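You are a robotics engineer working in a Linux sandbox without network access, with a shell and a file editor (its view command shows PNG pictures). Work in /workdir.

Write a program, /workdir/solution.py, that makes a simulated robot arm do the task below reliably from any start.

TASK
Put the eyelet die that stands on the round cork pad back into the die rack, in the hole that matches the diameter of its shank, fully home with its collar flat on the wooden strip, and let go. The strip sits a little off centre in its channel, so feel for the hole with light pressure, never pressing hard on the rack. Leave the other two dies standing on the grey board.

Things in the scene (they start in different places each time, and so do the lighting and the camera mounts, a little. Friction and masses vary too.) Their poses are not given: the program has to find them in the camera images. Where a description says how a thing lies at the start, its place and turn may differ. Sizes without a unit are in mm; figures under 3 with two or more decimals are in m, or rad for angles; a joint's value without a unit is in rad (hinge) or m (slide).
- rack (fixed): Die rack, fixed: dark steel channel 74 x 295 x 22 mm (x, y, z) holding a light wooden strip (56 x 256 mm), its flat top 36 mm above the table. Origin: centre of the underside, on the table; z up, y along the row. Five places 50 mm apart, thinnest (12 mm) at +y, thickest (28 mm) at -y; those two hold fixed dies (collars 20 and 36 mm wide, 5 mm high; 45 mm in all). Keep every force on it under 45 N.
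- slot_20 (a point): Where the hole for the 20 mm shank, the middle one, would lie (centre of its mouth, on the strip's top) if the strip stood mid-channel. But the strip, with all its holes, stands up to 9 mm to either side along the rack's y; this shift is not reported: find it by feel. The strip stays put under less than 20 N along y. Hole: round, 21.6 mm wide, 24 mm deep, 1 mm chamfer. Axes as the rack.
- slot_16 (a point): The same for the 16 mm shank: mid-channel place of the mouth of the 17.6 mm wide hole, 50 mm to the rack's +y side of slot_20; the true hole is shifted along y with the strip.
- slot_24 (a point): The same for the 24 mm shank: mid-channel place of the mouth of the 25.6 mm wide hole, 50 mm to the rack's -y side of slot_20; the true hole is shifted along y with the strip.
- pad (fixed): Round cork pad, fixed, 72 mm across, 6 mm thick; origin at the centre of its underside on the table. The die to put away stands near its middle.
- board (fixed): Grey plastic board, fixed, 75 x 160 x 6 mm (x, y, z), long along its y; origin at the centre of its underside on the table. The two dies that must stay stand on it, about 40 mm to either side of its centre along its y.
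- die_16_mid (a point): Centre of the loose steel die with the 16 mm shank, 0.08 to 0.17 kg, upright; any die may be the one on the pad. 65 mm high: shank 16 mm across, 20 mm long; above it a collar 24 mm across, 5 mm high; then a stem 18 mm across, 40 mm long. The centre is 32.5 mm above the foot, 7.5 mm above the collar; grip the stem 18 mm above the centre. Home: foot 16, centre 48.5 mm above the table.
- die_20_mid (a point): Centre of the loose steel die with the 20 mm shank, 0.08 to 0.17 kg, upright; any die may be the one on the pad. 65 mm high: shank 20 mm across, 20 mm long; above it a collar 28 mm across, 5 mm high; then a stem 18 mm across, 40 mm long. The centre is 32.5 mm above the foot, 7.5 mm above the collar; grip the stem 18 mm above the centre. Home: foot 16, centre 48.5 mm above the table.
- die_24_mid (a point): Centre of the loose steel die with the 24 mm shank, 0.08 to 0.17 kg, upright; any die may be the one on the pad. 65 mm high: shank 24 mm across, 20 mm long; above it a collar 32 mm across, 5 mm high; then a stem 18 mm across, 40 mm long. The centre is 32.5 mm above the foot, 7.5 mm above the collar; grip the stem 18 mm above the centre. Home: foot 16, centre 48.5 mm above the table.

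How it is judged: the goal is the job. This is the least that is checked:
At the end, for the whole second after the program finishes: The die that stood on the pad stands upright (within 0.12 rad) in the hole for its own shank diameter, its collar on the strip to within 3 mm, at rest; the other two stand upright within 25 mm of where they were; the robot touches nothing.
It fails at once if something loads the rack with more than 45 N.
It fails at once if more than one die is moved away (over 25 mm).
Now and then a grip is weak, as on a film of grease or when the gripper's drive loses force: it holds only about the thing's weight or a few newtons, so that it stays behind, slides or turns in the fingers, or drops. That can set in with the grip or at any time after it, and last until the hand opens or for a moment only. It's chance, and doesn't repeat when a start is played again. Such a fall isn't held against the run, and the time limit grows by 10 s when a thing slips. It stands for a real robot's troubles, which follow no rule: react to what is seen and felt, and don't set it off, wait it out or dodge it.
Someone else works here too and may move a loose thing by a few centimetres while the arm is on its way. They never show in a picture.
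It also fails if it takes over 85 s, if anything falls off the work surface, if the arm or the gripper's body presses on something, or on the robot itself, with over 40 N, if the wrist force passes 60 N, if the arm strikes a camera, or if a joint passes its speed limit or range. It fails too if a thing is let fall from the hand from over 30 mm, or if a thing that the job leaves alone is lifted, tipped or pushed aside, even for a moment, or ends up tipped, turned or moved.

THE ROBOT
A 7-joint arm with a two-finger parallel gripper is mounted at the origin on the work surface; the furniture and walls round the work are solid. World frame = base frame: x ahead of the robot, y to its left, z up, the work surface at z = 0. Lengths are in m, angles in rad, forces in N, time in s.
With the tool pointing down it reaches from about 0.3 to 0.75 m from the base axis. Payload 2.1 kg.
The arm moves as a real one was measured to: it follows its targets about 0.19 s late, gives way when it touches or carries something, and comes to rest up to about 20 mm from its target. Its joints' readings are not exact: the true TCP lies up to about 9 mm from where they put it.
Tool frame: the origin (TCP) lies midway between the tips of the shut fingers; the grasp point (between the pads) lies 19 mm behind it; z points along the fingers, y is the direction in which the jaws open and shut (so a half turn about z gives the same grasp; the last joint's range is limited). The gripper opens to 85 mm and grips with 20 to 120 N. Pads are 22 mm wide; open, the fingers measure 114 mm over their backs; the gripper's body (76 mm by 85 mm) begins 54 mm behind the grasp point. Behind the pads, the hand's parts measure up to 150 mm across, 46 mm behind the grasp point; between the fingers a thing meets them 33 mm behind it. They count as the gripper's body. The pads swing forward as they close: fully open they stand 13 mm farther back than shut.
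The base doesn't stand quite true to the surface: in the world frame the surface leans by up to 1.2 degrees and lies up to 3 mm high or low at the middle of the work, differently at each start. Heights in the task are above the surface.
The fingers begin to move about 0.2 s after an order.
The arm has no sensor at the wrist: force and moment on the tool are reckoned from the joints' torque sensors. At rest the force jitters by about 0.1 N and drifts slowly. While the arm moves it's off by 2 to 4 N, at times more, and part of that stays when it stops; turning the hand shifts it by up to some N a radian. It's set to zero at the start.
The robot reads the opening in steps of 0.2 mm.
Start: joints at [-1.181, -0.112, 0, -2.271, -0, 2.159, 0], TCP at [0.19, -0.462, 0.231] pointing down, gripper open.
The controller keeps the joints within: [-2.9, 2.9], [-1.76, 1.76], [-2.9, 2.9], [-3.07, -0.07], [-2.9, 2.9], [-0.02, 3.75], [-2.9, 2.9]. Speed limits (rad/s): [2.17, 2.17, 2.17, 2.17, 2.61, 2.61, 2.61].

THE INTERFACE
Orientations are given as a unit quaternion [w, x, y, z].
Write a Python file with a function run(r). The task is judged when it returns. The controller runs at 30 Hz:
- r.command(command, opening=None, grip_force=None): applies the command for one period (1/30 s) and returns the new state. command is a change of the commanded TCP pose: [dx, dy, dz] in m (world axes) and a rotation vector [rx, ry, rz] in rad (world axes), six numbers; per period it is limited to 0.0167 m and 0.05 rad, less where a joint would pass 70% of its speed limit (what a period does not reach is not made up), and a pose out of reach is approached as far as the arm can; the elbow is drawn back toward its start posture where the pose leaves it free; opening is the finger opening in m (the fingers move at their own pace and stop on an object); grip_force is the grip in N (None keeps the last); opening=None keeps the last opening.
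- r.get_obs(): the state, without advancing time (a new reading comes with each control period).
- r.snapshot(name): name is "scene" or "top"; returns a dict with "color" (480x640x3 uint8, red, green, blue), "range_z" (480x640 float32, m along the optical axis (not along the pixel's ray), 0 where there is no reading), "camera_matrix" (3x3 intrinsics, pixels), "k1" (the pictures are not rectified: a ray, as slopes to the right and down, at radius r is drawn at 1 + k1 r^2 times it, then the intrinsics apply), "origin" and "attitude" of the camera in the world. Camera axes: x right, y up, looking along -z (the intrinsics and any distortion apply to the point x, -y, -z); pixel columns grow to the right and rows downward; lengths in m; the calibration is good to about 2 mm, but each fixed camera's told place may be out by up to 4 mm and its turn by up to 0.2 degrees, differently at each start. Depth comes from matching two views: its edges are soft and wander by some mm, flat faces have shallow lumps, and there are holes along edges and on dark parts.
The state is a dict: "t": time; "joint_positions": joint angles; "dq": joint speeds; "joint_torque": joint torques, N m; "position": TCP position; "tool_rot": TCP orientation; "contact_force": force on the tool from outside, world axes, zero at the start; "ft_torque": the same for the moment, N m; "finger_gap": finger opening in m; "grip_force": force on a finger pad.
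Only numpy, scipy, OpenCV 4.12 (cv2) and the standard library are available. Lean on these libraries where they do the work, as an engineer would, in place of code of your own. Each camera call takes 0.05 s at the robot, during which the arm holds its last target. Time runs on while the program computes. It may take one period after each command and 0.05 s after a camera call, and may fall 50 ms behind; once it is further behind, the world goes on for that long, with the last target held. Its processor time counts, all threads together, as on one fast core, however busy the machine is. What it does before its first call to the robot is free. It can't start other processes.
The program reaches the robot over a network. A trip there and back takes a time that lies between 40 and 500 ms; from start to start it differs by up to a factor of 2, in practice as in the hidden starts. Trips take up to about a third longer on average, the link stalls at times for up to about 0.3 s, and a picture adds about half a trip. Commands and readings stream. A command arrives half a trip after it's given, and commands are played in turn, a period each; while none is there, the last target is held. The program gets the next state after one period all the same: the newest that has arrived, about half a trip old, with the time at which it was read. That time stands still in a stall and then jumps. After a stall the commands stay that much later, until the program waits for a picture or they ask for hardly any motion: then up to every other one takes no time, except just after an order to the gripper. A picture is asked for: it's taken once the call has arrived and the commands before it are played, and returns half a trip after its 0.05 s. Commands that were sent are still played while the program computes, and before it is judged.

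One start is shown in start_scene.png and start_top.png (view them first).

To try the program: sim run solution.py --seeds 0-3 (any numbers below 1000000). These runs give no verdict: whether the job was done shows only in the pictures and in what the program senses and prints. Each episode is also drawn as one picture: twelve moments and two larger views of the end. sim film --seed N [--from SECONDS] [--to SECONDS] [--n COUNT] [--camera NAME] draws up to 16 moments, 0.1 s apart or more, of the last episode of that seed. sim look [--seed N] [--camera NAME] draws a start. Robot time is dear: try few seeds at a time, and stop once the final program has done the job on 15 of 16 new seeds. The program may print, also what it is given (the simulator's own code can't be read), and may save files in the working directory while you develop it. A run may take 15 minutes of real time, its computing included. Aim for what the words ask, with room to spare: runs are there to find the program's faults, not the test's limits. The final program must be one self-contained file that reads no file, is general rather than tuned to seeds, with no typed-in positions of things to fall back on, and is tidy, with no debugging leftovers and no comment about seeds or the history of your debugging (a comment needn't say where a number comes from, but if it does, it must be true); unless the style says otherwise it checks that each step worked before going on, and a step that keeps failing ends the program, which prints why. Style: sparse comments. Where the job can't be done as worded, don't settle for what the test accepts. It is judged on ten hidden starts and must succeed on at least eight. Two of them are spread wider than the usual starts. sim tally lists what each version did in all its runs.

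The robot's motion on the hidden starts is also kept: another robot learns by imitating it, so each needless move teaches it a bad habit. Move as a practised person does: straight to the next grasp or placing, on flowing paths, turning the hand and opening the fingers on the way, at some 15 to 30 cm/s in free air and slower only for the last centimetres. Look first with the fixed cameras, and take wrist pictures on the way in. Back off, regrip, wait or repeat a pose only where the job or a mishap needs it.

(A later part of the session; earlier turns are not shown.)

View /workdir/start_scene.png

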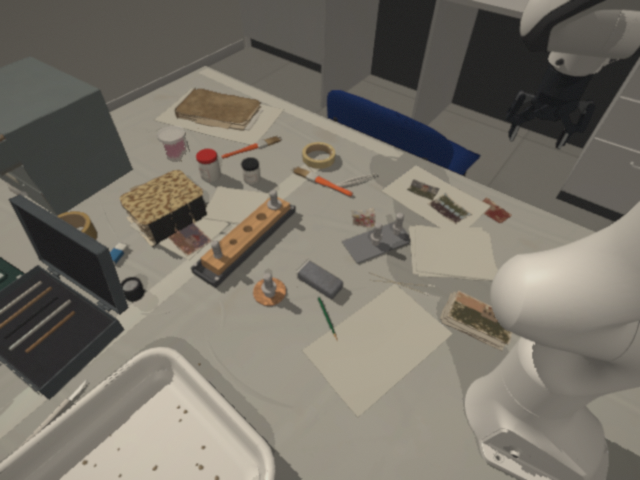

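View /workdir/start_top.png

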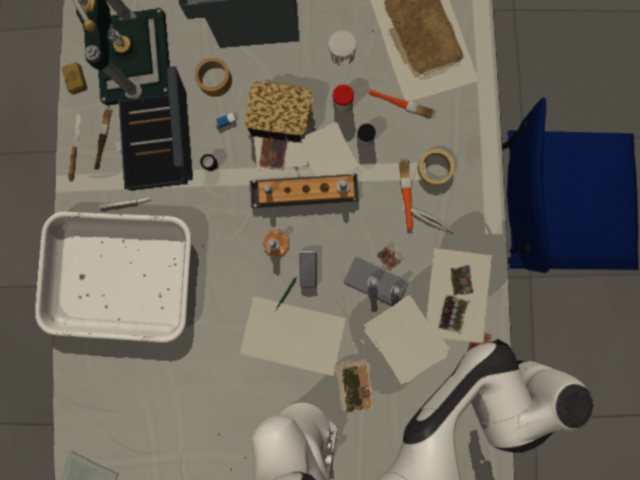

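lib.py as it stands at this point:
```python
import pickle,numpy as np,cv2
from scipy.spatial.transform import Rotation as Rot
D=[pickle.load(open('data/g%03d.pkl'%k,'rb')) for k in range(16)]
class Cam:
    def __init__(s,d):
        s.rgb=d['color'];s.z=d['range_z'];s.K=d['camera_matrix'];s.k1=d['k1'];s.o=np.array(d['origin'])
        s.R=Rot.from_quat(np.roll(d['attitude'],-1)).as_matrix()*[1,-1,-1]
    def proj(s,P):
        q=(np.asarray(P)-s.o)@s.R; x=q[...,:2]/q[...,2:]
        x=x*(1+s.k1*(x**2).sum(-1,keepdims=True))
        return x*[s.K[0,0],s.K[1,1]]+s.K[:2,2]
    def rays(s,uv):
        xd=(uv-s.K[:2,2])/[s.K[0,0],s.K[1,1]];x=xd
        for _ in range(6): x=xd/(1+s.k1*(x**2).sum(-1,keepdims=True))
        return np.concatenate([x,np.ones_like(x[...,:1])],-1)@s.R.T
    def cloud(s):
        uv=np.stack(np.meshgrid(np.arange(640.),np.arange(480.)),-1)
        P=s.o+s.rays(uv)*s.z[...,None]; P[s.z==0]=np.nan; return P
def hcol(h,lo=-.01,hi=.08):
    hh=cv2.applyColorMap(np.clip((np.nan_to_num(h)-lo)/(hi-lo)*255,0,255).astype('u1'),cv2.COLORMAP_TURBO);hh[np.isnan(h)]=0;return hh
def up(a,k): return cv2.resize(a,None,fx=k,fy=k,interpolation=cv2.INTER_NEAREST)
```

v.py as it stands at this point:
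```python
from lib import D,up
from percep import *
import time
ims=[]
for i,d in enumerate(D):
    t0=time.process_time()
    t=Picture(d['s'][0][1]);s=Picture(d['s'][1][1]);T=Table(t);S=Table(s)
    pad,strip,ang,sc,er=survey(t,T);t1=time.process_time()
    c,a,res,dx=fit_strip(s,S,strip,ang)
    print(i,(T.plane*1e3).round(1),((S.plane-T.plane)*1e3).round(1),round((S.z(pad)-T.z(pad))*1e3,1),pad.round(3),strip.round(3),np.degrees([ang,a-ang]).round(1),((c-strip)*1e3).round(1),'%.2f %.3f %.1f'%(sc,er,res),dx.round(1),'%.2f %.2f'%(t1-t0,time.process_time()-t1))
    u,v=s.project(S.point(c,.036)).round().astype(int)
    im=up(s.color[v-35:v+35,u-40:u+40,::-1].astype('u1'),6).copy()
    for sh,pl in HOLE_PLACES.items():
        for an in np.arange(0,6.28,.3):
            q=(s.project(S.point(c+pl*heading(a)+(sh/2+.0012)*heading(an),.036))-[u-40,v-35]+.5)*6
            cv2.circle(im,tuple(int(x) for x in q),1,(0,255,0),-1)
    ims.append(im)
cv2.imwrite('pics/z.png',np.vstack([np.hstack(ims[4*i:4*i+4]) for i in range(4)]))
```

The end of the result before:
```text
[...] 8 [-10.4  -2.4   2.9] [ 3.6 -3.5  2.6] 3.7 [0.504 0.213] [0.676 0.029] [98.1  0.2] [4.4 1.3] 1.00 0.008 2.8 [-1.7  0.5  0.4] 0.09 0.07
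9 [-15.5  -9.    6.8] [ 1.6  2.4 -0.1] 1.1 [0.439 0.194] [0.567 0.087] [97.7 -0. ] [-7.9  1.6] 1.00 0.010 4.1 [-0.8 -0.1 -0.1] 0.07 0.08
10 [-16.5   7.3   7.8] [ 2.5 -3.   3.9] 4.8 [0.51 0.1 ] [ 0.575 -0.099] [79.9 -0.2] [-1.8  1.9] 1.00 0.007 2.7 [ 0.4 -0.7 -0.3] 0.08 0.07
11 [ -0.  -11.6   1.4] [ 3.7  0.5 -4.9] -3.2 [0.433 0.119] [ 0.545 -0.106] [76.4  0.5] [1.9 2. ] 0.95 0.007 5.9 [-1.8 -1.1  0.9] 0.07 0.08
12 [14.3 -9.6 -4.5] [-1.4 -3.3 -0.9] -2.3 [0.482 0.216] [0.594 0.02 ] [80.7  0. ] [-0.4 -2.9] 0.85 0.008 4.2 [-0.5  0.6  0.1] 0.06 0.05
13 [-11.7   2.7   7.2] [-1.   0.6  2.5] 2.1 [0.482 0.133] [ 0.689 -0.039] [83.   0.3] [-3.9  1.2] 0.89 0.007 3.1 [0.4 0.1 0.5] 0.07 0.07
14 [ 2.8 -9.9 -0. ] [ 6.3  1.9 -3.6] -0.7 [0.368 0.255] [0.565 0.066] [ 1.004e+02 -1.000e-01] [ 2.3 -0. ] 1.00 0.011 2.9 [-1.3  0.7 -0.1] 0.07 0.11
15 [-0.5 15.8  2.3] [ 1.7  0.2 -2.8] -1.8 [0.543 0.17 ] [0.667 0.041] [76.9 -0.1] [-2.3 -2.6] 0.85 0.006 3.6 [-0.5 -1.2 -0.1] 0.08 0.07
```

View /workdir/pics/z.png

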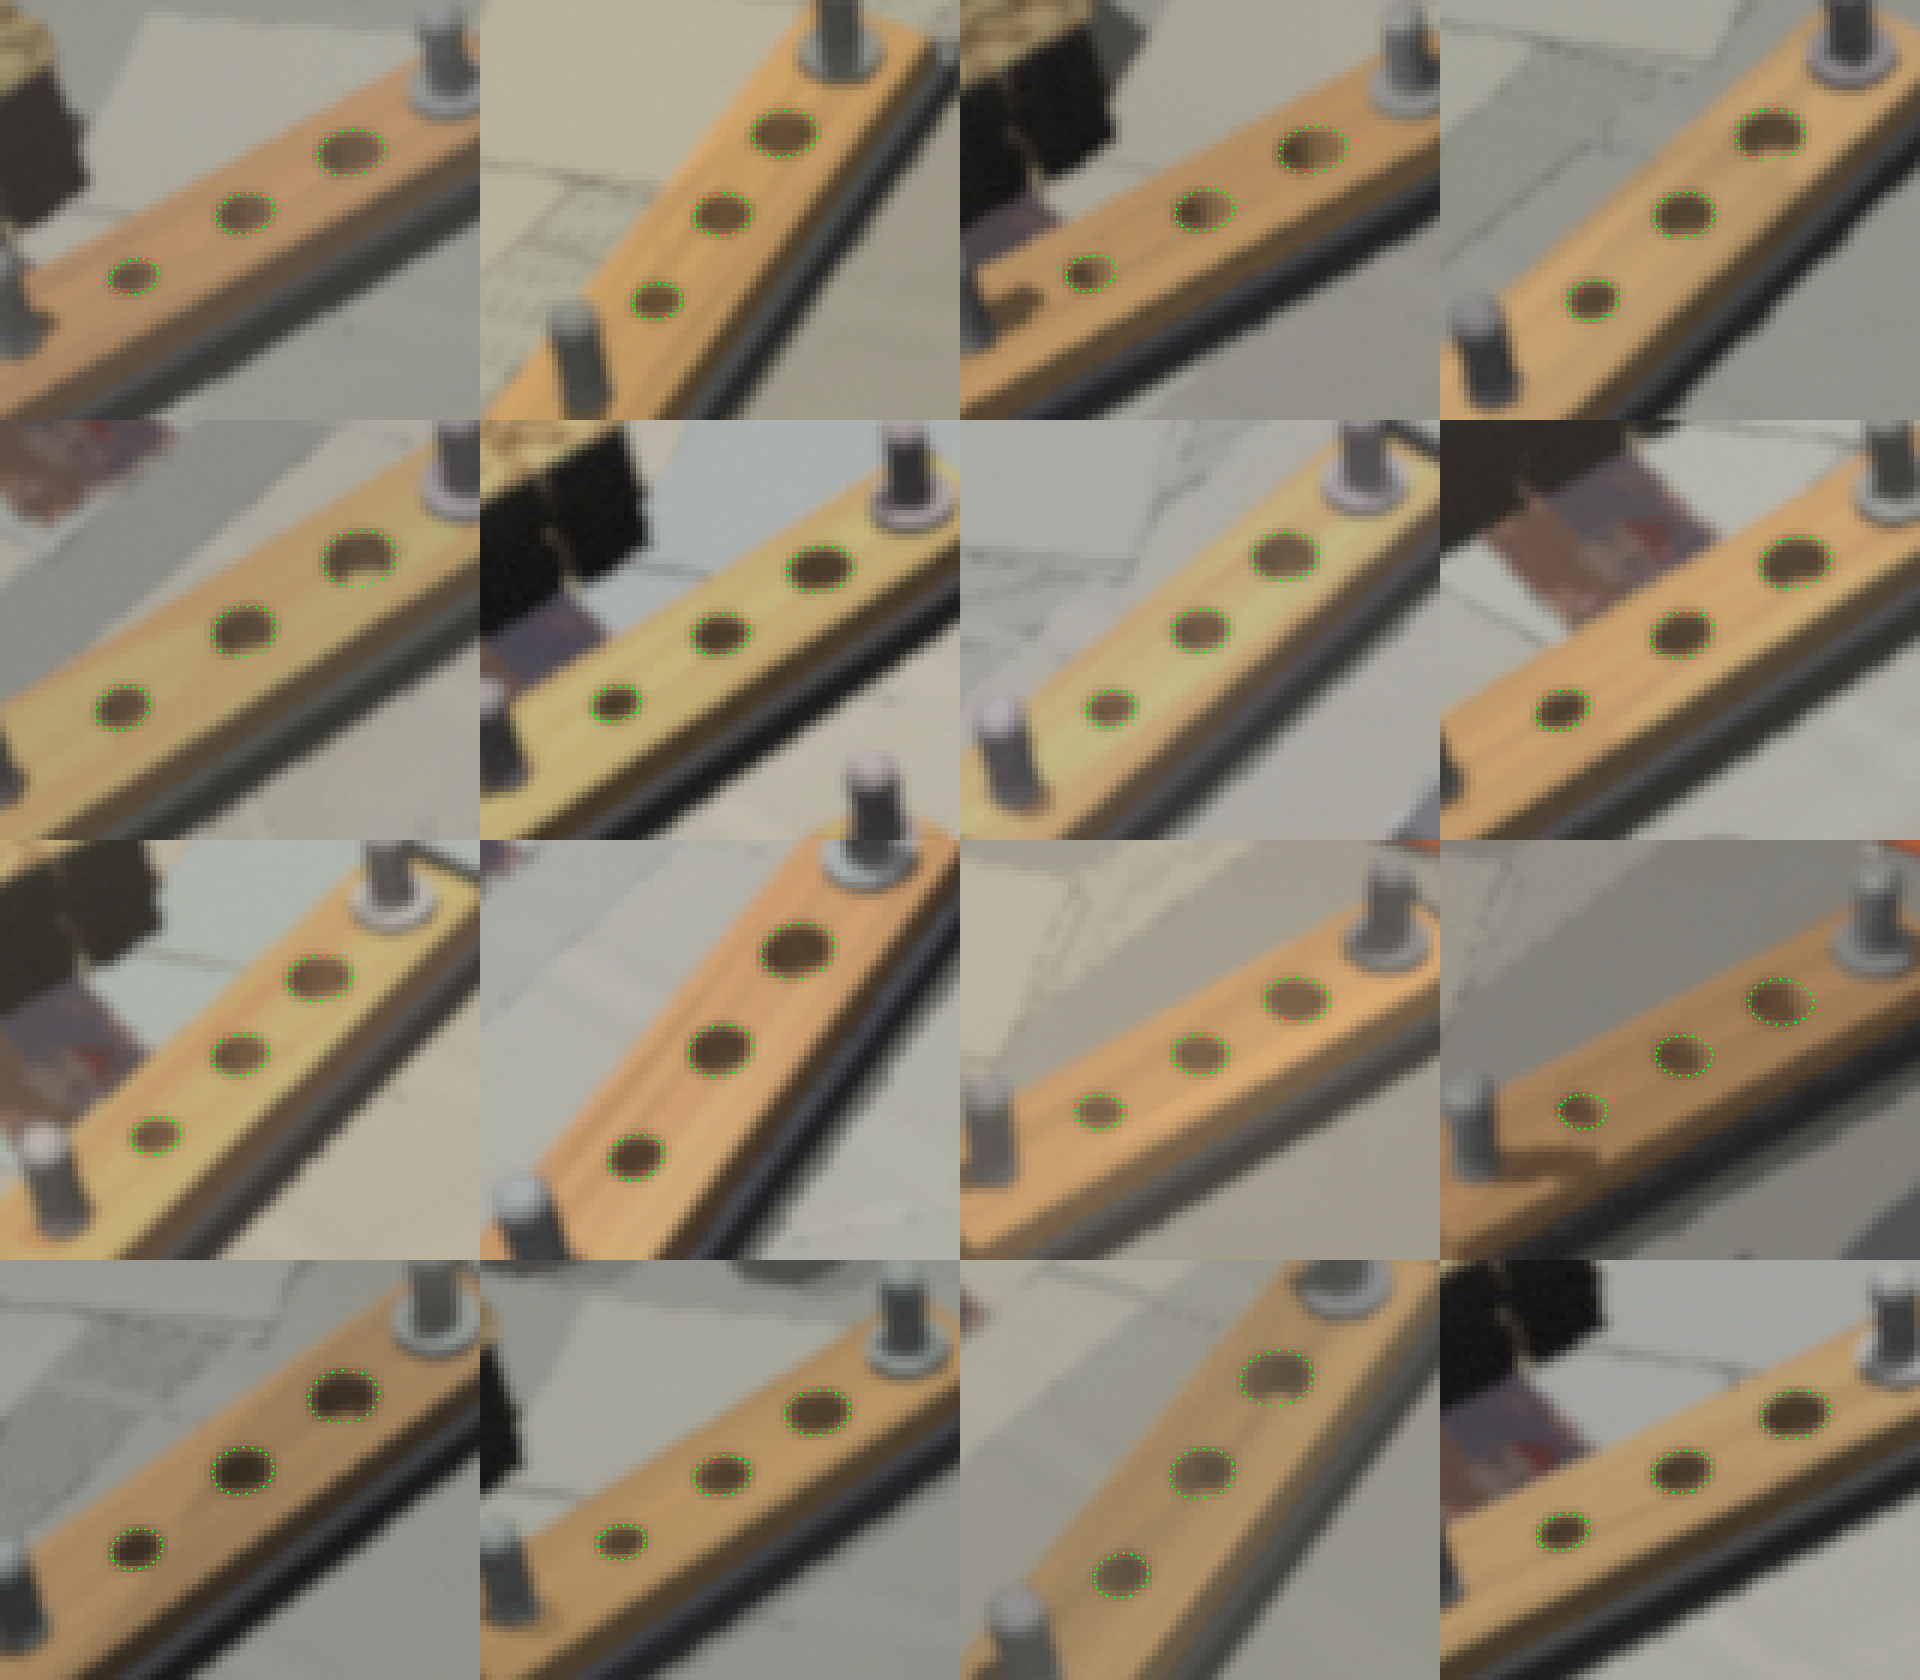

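```bash
cd /workdir; cat > p2.py <<'E'


def die_layers(view, foot, shank):
    """The shaded faces of an upright die, and how much of each pixel it leaves free."""
    xy, z, collar = foot[:2], foot[2], shank / 2 + 0.004
    side = view.across(xy)
    free, faces = 1.0, []
    for cover in (view.disc(xy, z + DIE_TOP, STEM / 2),
                  view.cylinder(xy, z + COLLAR_TOP, z + DIE_TOP, STEM / 2),
                  view.disc(xy, z + COLLAR_TOP, collar),
                  view.cylinder(xy, z + SHANK_TOP, z + COLLAR_TOP, collar),
                  view.cylinder(xy, z, z + SHANK_TOP, shank / 2)):
        faces.append(np.minimum(cover, free) if not faces else np.clip(cover - (1 - free), 0, None))
        free = free - faces[-1]
    end, stem, collar_top, rim, shank_side = faces
    shading = (stem / STEM + rim / (2 * collar) + shank_side / shank) * 2 * side
    return [end, stem + rim, collar_top, shank_side, shading], free


def find_die(picture, table, near, reach):
    """Rough place of the upright die closest to near, from the depth of its upper end."""
    view = picture.patch(table.point(near, 0.06), [reach, reach, 0.015])
    height = table.height(view.points)
    count, labels = cv2.connectedComponents(((height > 0.05) & (height < 0.085) & (length(view.points - np.r_[near, 0]) < reach)).astype(np.uint8))
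    found = []
    for label in range(1, count):
        points = view.points[labels == label]
        if len(points) * view.pixel ** 2 > 1e-4 and points[:, :2].std(0).max() < 0.009:
            found.append(np.median(points[points[:, 2] > np.percentile(points[:, 2], 40), :2], 0))
    return min(found, key=lambda xy: length(xy - near), default=None)


def fit_die(picture, table, xy, pad, mode=0):
    foot = table.point(xy, PAD_TOP)
    view = picture.patch(table.point((xy+pad)/2, 0.02), [0.045, 0.045, 0.03])
    ring = (np.abs(length(view.level(foot[2]) - pad) - 0.025) < 0.005) & (view.warmth > 0.12)
    cork = np.median(view.color[ring], 0)
    cork /= np.linalg.norm(cork)
    tint = np.ones(3) - cork * cork.sum()
    steel = view.color @ tint / tint.sum()
    values = np.stack([steel, view.color.mean(-1) * mode], -1)
    used = ((view.cylinder(xy, foot[2], foot[2] + DIE_TOP, 0.024) > 0)| (length(view.level(foot[2]) - pad) < 0.043)) & ~((table.height(view.points) > 0.02) & (length(view.points - foot) > 0.03))
    def errors(p):
        faces, free = die_layers(view, foot + np.r_[p[:2], 0] * 1e-3, p[2] * 1e-3)
        base = view.cylinder(pad + p[3:5] * 1e-3, foot[2] - PAD_TOP, foot[2], PAD_RADIUS)
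        return misfit(blur(faces + [free * base, free * (1 - base)])[used], values[used])
    fit = least_squares(errors, [0, 0, 20., 0, 0], jac=lambda p: jacobian(errors, p), max_nfev=15, xtol=1e-3, loss='soft_l1', f_scale=5)
    dbg=np.zeros(values.shape);dbg[used]=fit.fun.reshape(-1,2)
    return fit.x, np.sqrt(np.mean(fit.fun ** 2)), steel,dbg[...,0]
E
cat percep.py p2.py > pp.py
cat > v.py <<'E'
from lib import D,up
from pp import *
import time
ims=[]
for i,d in enumerate(D):
    t=Picture(d['s'][0][1]);s=Picture(d['s'][1][1]);T=Table(t);S=Table(s)
    pad,strip,ang,sc,er=survey(t,T);t1=time.process_time()
    out=[];row=[]
    for p,tb in((t,T),(s,S)):
        xy=find_die(p,tb,pad,.05)
        for mode in(0,.5):
            x,res,st,e=fit_die(p,tb,xy,pad,mode); out.append('%s %.1f'%(x[:3].round(1),res))
            if mode==0: row+=[cv2.resize(np.clip(a,0,255).astype('u1'),(220,220),interpolation=0) for a in (st*1.3,128+3*e)]
    print(i,*out,'%.2f'%(time.process_time()-t1),sep='\t');ims.append(np.hstack(row))
cv2.imwrite('pics/z.png',np.vstack([np.hstack(ims[2*i:2*i+2]) for i in range(8)]))
E
OMP_NUM_THREADS=1 python3 v.py
```

View /workdir/pics/z.png

```text
0	[ 0.1 -0.7 19.8] 5.1	[ 0.2 -0.8 19.8] 6.6	[ 2.8 -2.5 20. ] 6.1	[ 3.  -2.8 20.7] 6.6	0.42
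1	[ 0.1  1.4 22.2] 4.6	[ 0.   1.6 22.4] 5.5	[ 1.5 -2.4 23.9] 6.8	[ 1.3 -2.3 24. ] 8.5	0.46
2	[-0.6  2.9 24.5] 6.7	[-0.6  2.9 24.6] 9.6	[ 4.1 -0.1 22.9] 7.4	[ 4.1 -0.2 23. ] 9.0	0.43
3	[-2.1  0.2 13.4] 4.9	[-1.9  0.6 14.3] 5.6	[ 3.2 -1.3 15.3] 5.9	[ 3.2 -1.3 15.4] 6.3	0.39
4	[-2.5 -0.7 24.3] 5.7	[-2.5 -0.7 24.3] 6.4	[ 3.4 -1.9 23.7] 7.7	[ 3.4 -1.9 23.8] 8.0	0.39
5	[-1.8  0.7 18.1] 6.9	[-1.8  0.8 18.4] 7.2	[ 4.6 -1.6 19.3] 8.0	[ 4.5 -1.3 20.1] 9.1	0.24
6	[-0.5  0.2 13.8] 4.7	[-0.5  0.2 14. ] 5.3	[ 1.5 -2.5 15.4] 9.1	[ 1.5 -2.5 15.5] 9.8	0.41
7	[-0.3  1.  13. ] 3.6	[-0.3  1.  13.2] 4.2	[ 0.7 -1.2 14.7] 8.3	[ 0.6 -1.2 15.3] 8.9	0.37
8	[-1.3  3.  15.1] 5.9	[-1.3  3.  15.6] 6.6	[ 1.3 -2.4 15. ] 6.3	[ 1.2 -2.4 15.2] 7.0	0.34
9	[ 2.1  2.7 18.6] 5.8	[ 2.   2.8 18.5] 7.4	[ 1.4 -2.  19.5] 7.2	[ 1.1 -1.9 19.9] 9.1	0.49
10	[ 0.9 -0.5 19.1] 3.6	[ 0.9 -0.5 19.1] 4.3	[ 2.6 -1.9 19.8] 9.0	[ 2.6 -1.8 19.9] 10.1	0.29
11	[ 2.9  0.4 23.9] 6.9	[ 2.9  0.5 23.8] 8.9	[ 1.7 -1.  23. ] 7.3	[ 1.7 -0.9 23. ] 8.9	0.33
12	[ 2.2  1.  13.4] 4.9	[ 2.2  1.  13.5] 5.4	[ 2.3 -1.6 13.7] 6.4	[ 2.4 -1.5 14.8] 7.3	0.57
13	[ 0.7 -0.2 19.7] 3.9	[ 0.8 -0.2 19.7] 4.5	[ 0.6 -2.2 19.3] 7.0	[ 0.6 -2.1 19.4] 7.6	0.33
14	[-0.5  0.3 13. ] 4.5	[-0.5  0.4 13.1] 6.6	[ 1.6 -1.6 15.4] 6.8	[ 1.7 -1.5 15.8] 7.7	0.51
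15	[ 0.2  0.9 19. ] 5.1	[ 0.2  1.  19. ] 5.5	[ 4.4 -1.4 19.2] 8.6	[ 4.3 -1.2 19.5] 9.6	0.35
```

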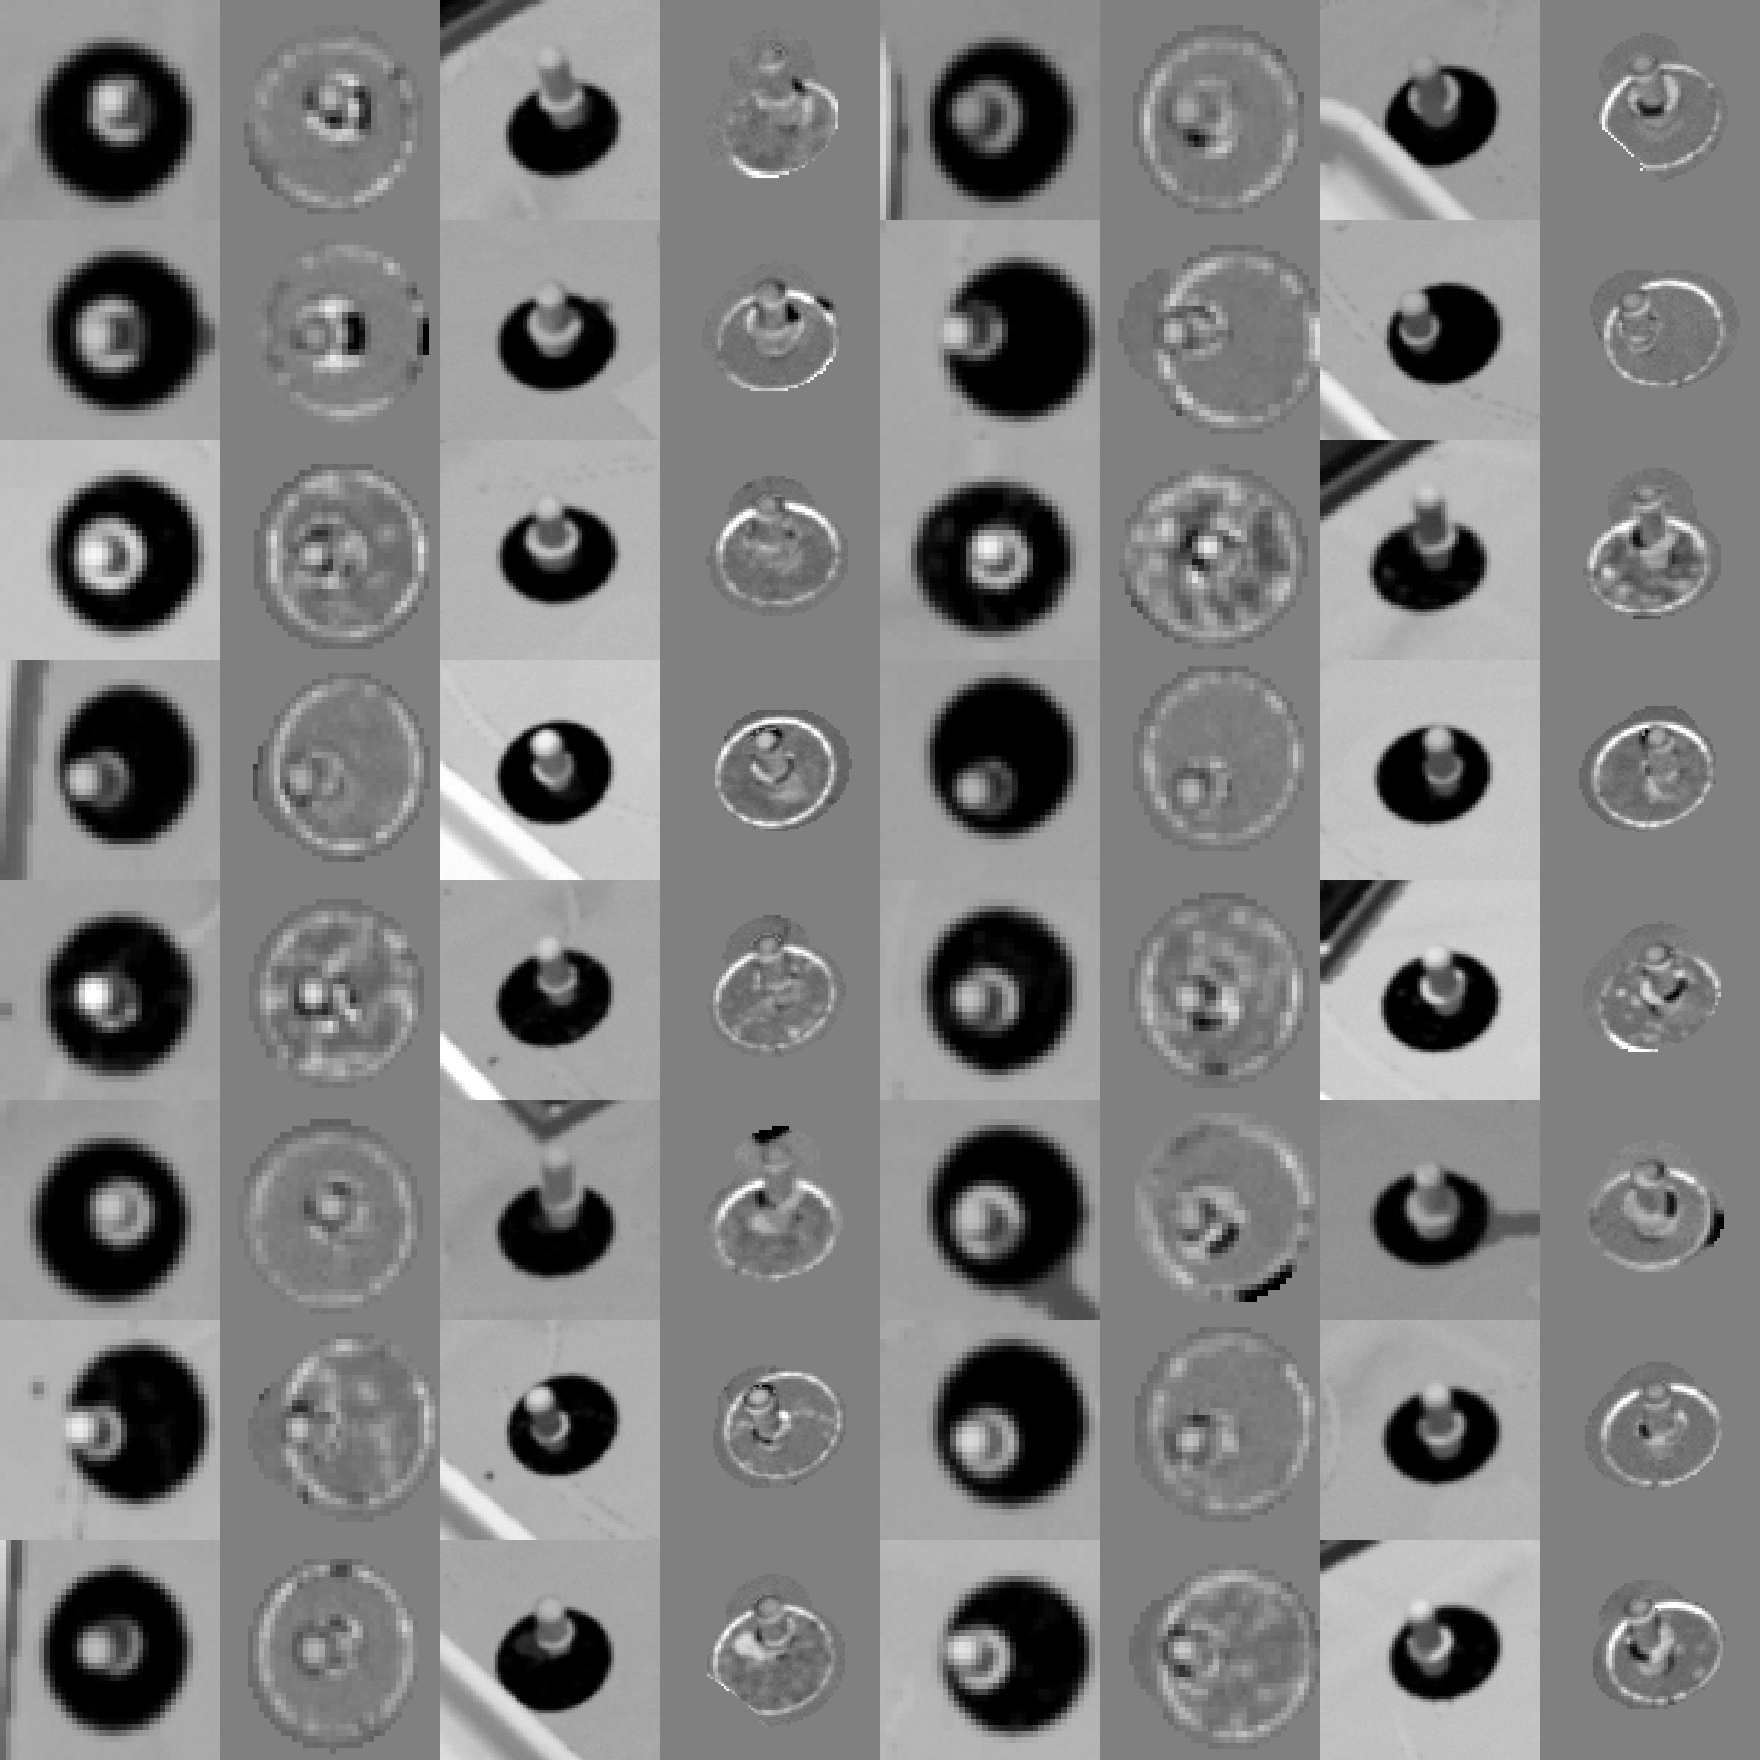

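```bash
cd /workdir; cat > v2.py <<'E'
from lib import D,up
import pp
from pp import *
for g,b in((1,.85),(1,1.05),(2.2,.85),(2.2,1.05),(2.2,.7),(1.5,.95)):
  pp.BLUR=b;R=[]
  for i,d in enumerate(D):
    t=Picture(d['s'][0][1]);s=Picture(d['s'][1][1]);T=Table(t);S=Table(s)
    pad,strip,ang,sc,er=survey(t,T);o=[]
    for p,tb in((t,T),(s,S)):
        xy=find_die(p,tb,pad,.05);p.color=150*(p.color/150)**g
        x,res,st,e=fit_die(p,tb,xy,pad,0.5);o+=[x[2],res]
    R.append(o)
  R=np.array(R);tr=np.array([20,24,24,16,24,20,16,16,16,20,20,24,16,20,16,20])
  print(g,b,R[:,[1,3]].mean(0));print((R[:,0]-tr).round(1));print((R[:,2]-tr).round(1))
E
OMP_NUM_THREADS=1 python3 v2.py
cat > e1.py <<'E'

import pickle,glob
def run(r):
    log=[];shots=[]
    o=r.get_obs()
    a,b=r.snapshot('top'),r.snapshot('scene');shots+=[('top',a,o),('scene',b,o)]
    t,s=Picture(a),Picture(b);T,S=Table(t),Table(s)
    pad,strip,ang,_,_=survey(t,T);c,ang,_,_=fit_strip(s,S,strip,ang)
    xy=find_die(s,S,pad,.05);x=fit_die(s,S,xy,pad,.5)[0];xy=xy+x[:2]*1e-3
    sh=min(HOLE_PLACES,key=lambda d:abs(d-x[2]*1e-3-.0005))
    st=dict(p=o['position'].copy(),R=Rotation.from_quat(np.roll(o['tool_rot'],-1)),o=o)
    def step(p,R,**k):
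        st['o']=r.command(np.r_[p-st['p'],(R*st['R'].inv()).as_rotvec()],**k);st['p']=p.copy();st['R']=R
        log.append((p.copy(),R.as_quat(),st['o']))
    def move(p,T_,R=None,lift=0,**k):
        p0,R0=st['p'].copy(),st['R'];rv=np.zeros(3) if R is None else (R*R0.inv()).as_rotvec();n=int(T_*30)
        for i in range(1,n+1):
            u=i/n;u=u**3*(10-15*u+6*u*u);step(p0+(p-p0)*u+UP*lift*4*u*(1-u),Rotation.from_rotvec(rv*u)*R0,**k)
    def wait(T_,**k): move(st['p'],T_,**k)
    def snap(n='scene'):
        z=r.snapshot(n);wait(.1);shots.append((n,z,st['o']))
    def settle(g,n=2):
        for _ in range(n):
            move(st['p']+g-st['o']['position'],.3);wait(.8)
    y=np.r_[heading(np.radians(45)),0]*-1
    R=Rotation.from_matrix(np.c_[np.cross(y,-UP),y,-UP])
    g=S.point(xy,.10);move(g,3.2,R,lift=.03,opening=.06);wait(1.5);snap();snap('top');settle(g);snap()
    g=S.point(xy,.006+.036);move(st['p']+g-st['o']['position'],1.);wait(.8);snap();settle(g,1)
    wait(1.2,opening=0,grip_force=60);snap();print('gap',st['o']['finger_gap'],sh)
    move(st['p']+UP*.06,.8);wait(.8);snap()
    g=S.point(c+HOLE_PLACES[sh]*heading(ang),.036+.036+.015)
    move(st['p']+g-st['o']['position'],1.5,lift=.04);wait(1.);snap();settle(g);snap()
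    for ax in np.eye(3):
        p=st['p'].copy()
        for i in range(90): step(p+ax*.005*np.sin(i/90*2*np.pi),R)
    wait(.6);snap();f0=st['o']['contact_force']
    for i in range(200):
        step(st['p']-UP*.0003,R)
        if st['o']['contact_force'][2]-f0[2]>8: break
    wait(1);snap()
    pickle.dump(dict(log=log,shots=shots,sh=sh,xy=xy,c=c,ang=ang),open('data/e_%d.pkl'%int(a['origin'][0]*1e4),'wb'))
E
cat pp.py e1.py > x.py; sim run x.py --seeds 0-1; ls data pics
```

```text
1 0.85 [6.23272281 8.34330867]
[-0.2 -1.6  0.6 -1.7  0.3 -1.6 -2.  -2.8 -0.4 -1.5 -0.9 -0.2 -2.5 -0.3
 -2.9 -1. ]
[ 0.7  0.  -1.  -0.6 -0.2  0.1 -0.5 -0.7 -0.8 -0.1 -0.1 -1.  -1.2 -0.6
 -0.2 -0.5]
1 1.05 [6.25376836 8.11604931]
[-0.5 -2.4  0.1 -3.  -0.  -2.6 -3.  -3.4 -2.5 -2.  -2.2 -0.5 -3.4 -1.6
 -3.6 -2.1]
[-0.2 -0.1 -1.3 -0.9 -0.3 -0.3 -0.5 -0.7 -1.2 -0.3 -0.2 -1.4 -1.2 -0.8
 -0.6 -0.7]
2.2 0.85 [7.9591094  9.55447901]
[-2.6 -1.5 -0.5  3.3 -0.7 -2.6 -1.4  0.2  4.  -1.2 -2.2 -2.5 -2.4 -1.
 -3.  -2.8]
[ 0.8  0.5 -2.  -0.9 -0.6  1.6 -0.1  0.4 -0.5  0.3 -0.  -2.6  0.3 -0.1
 -0.8 -0.1]
2.2 1.05 [8.10381024 9.52338866]
[-3.8 -3.1 -0.8 -1.2 -1.7 -3.4 -5.4 -3.2 -0.1 -4.  -3.2 -2.9 -4.3 -2.5
 -4.8 -5.6]
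[-0.3  0.4 -2.4 -1.2 -0.9  1.7 -0.2  0.5 -0.8  0.2 -0.3 -2.9  0.6 -0.2
 -1.  -0.6]
2.2 0.7 [8.15601851 9.84222097]
[-1.6 -1.4 -0.1  0.4 -0.1 -1.3 -1.2  1.7  3.9 -1.1 -0.5 -1.  -1.8 -0.3
  0.5 -1.5]
[ 1.7  0.6 -1.8 -0.4 -0.4  1.6  0.1  0.4 -0.1  0.5  0.3 -2.4 -0.1  0.4
 -0.8 -0. ]
1.5 0.95 [6.76557855 8.57883756]
[-0.9 -2.4  0.  -1.7 -0.4 -2.6 -2.9 -3.3 -0.5 -1.5 -2.4 -0.8 -3.2 -1.3
 -3.2 -2.5]
[-0.2  0.2 -1.7 -1.  -0.5  1.1 -0.3 -0.3 -0.9  0.1 -0.3 -1.6 -0.7 -0.6
 -1.  -0.5]
seed 0: ran (38.78 s, 0.17 s of it while the program computed)
  peaks (forces smoothed over 0.04 s; joint_speed as a share of its limit): {'wrist_N': 9.2, 'joint_speed': 0.32}
  printed:
    gap 0.016969 0.02
seed 1: ran (38.01 s, 0.12 s of it while the program computed)
  peaks (forces smoothed over 0.04 s; joint_speed as a share of its limit): {'wrist_N': 7.5, 'joint_speed': 0.44}
  printed:
    gap 0.016252 0.024
seed 0 drawn, picture: /workdir/pics/film_18_0.png
seed 1 drawn, picture: /workdir/pics/film_18_1.png
2 run
data:
e_4260.pkl
e_4504.pkl
g000.pkl
g001.pkl
g002.pkl
g003.pkl
g004.pkl
g005.pkl
g006.pkl
g007.pkl
g008.pkl
g009.pkl
g010.pkl
g011.pkl
g012.pkl
g013.pkl
g014.pkl
g015.pkl

pics:
all_scene.png
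all_top.png
film_18_0.png
film_18_1.png
z.png
```

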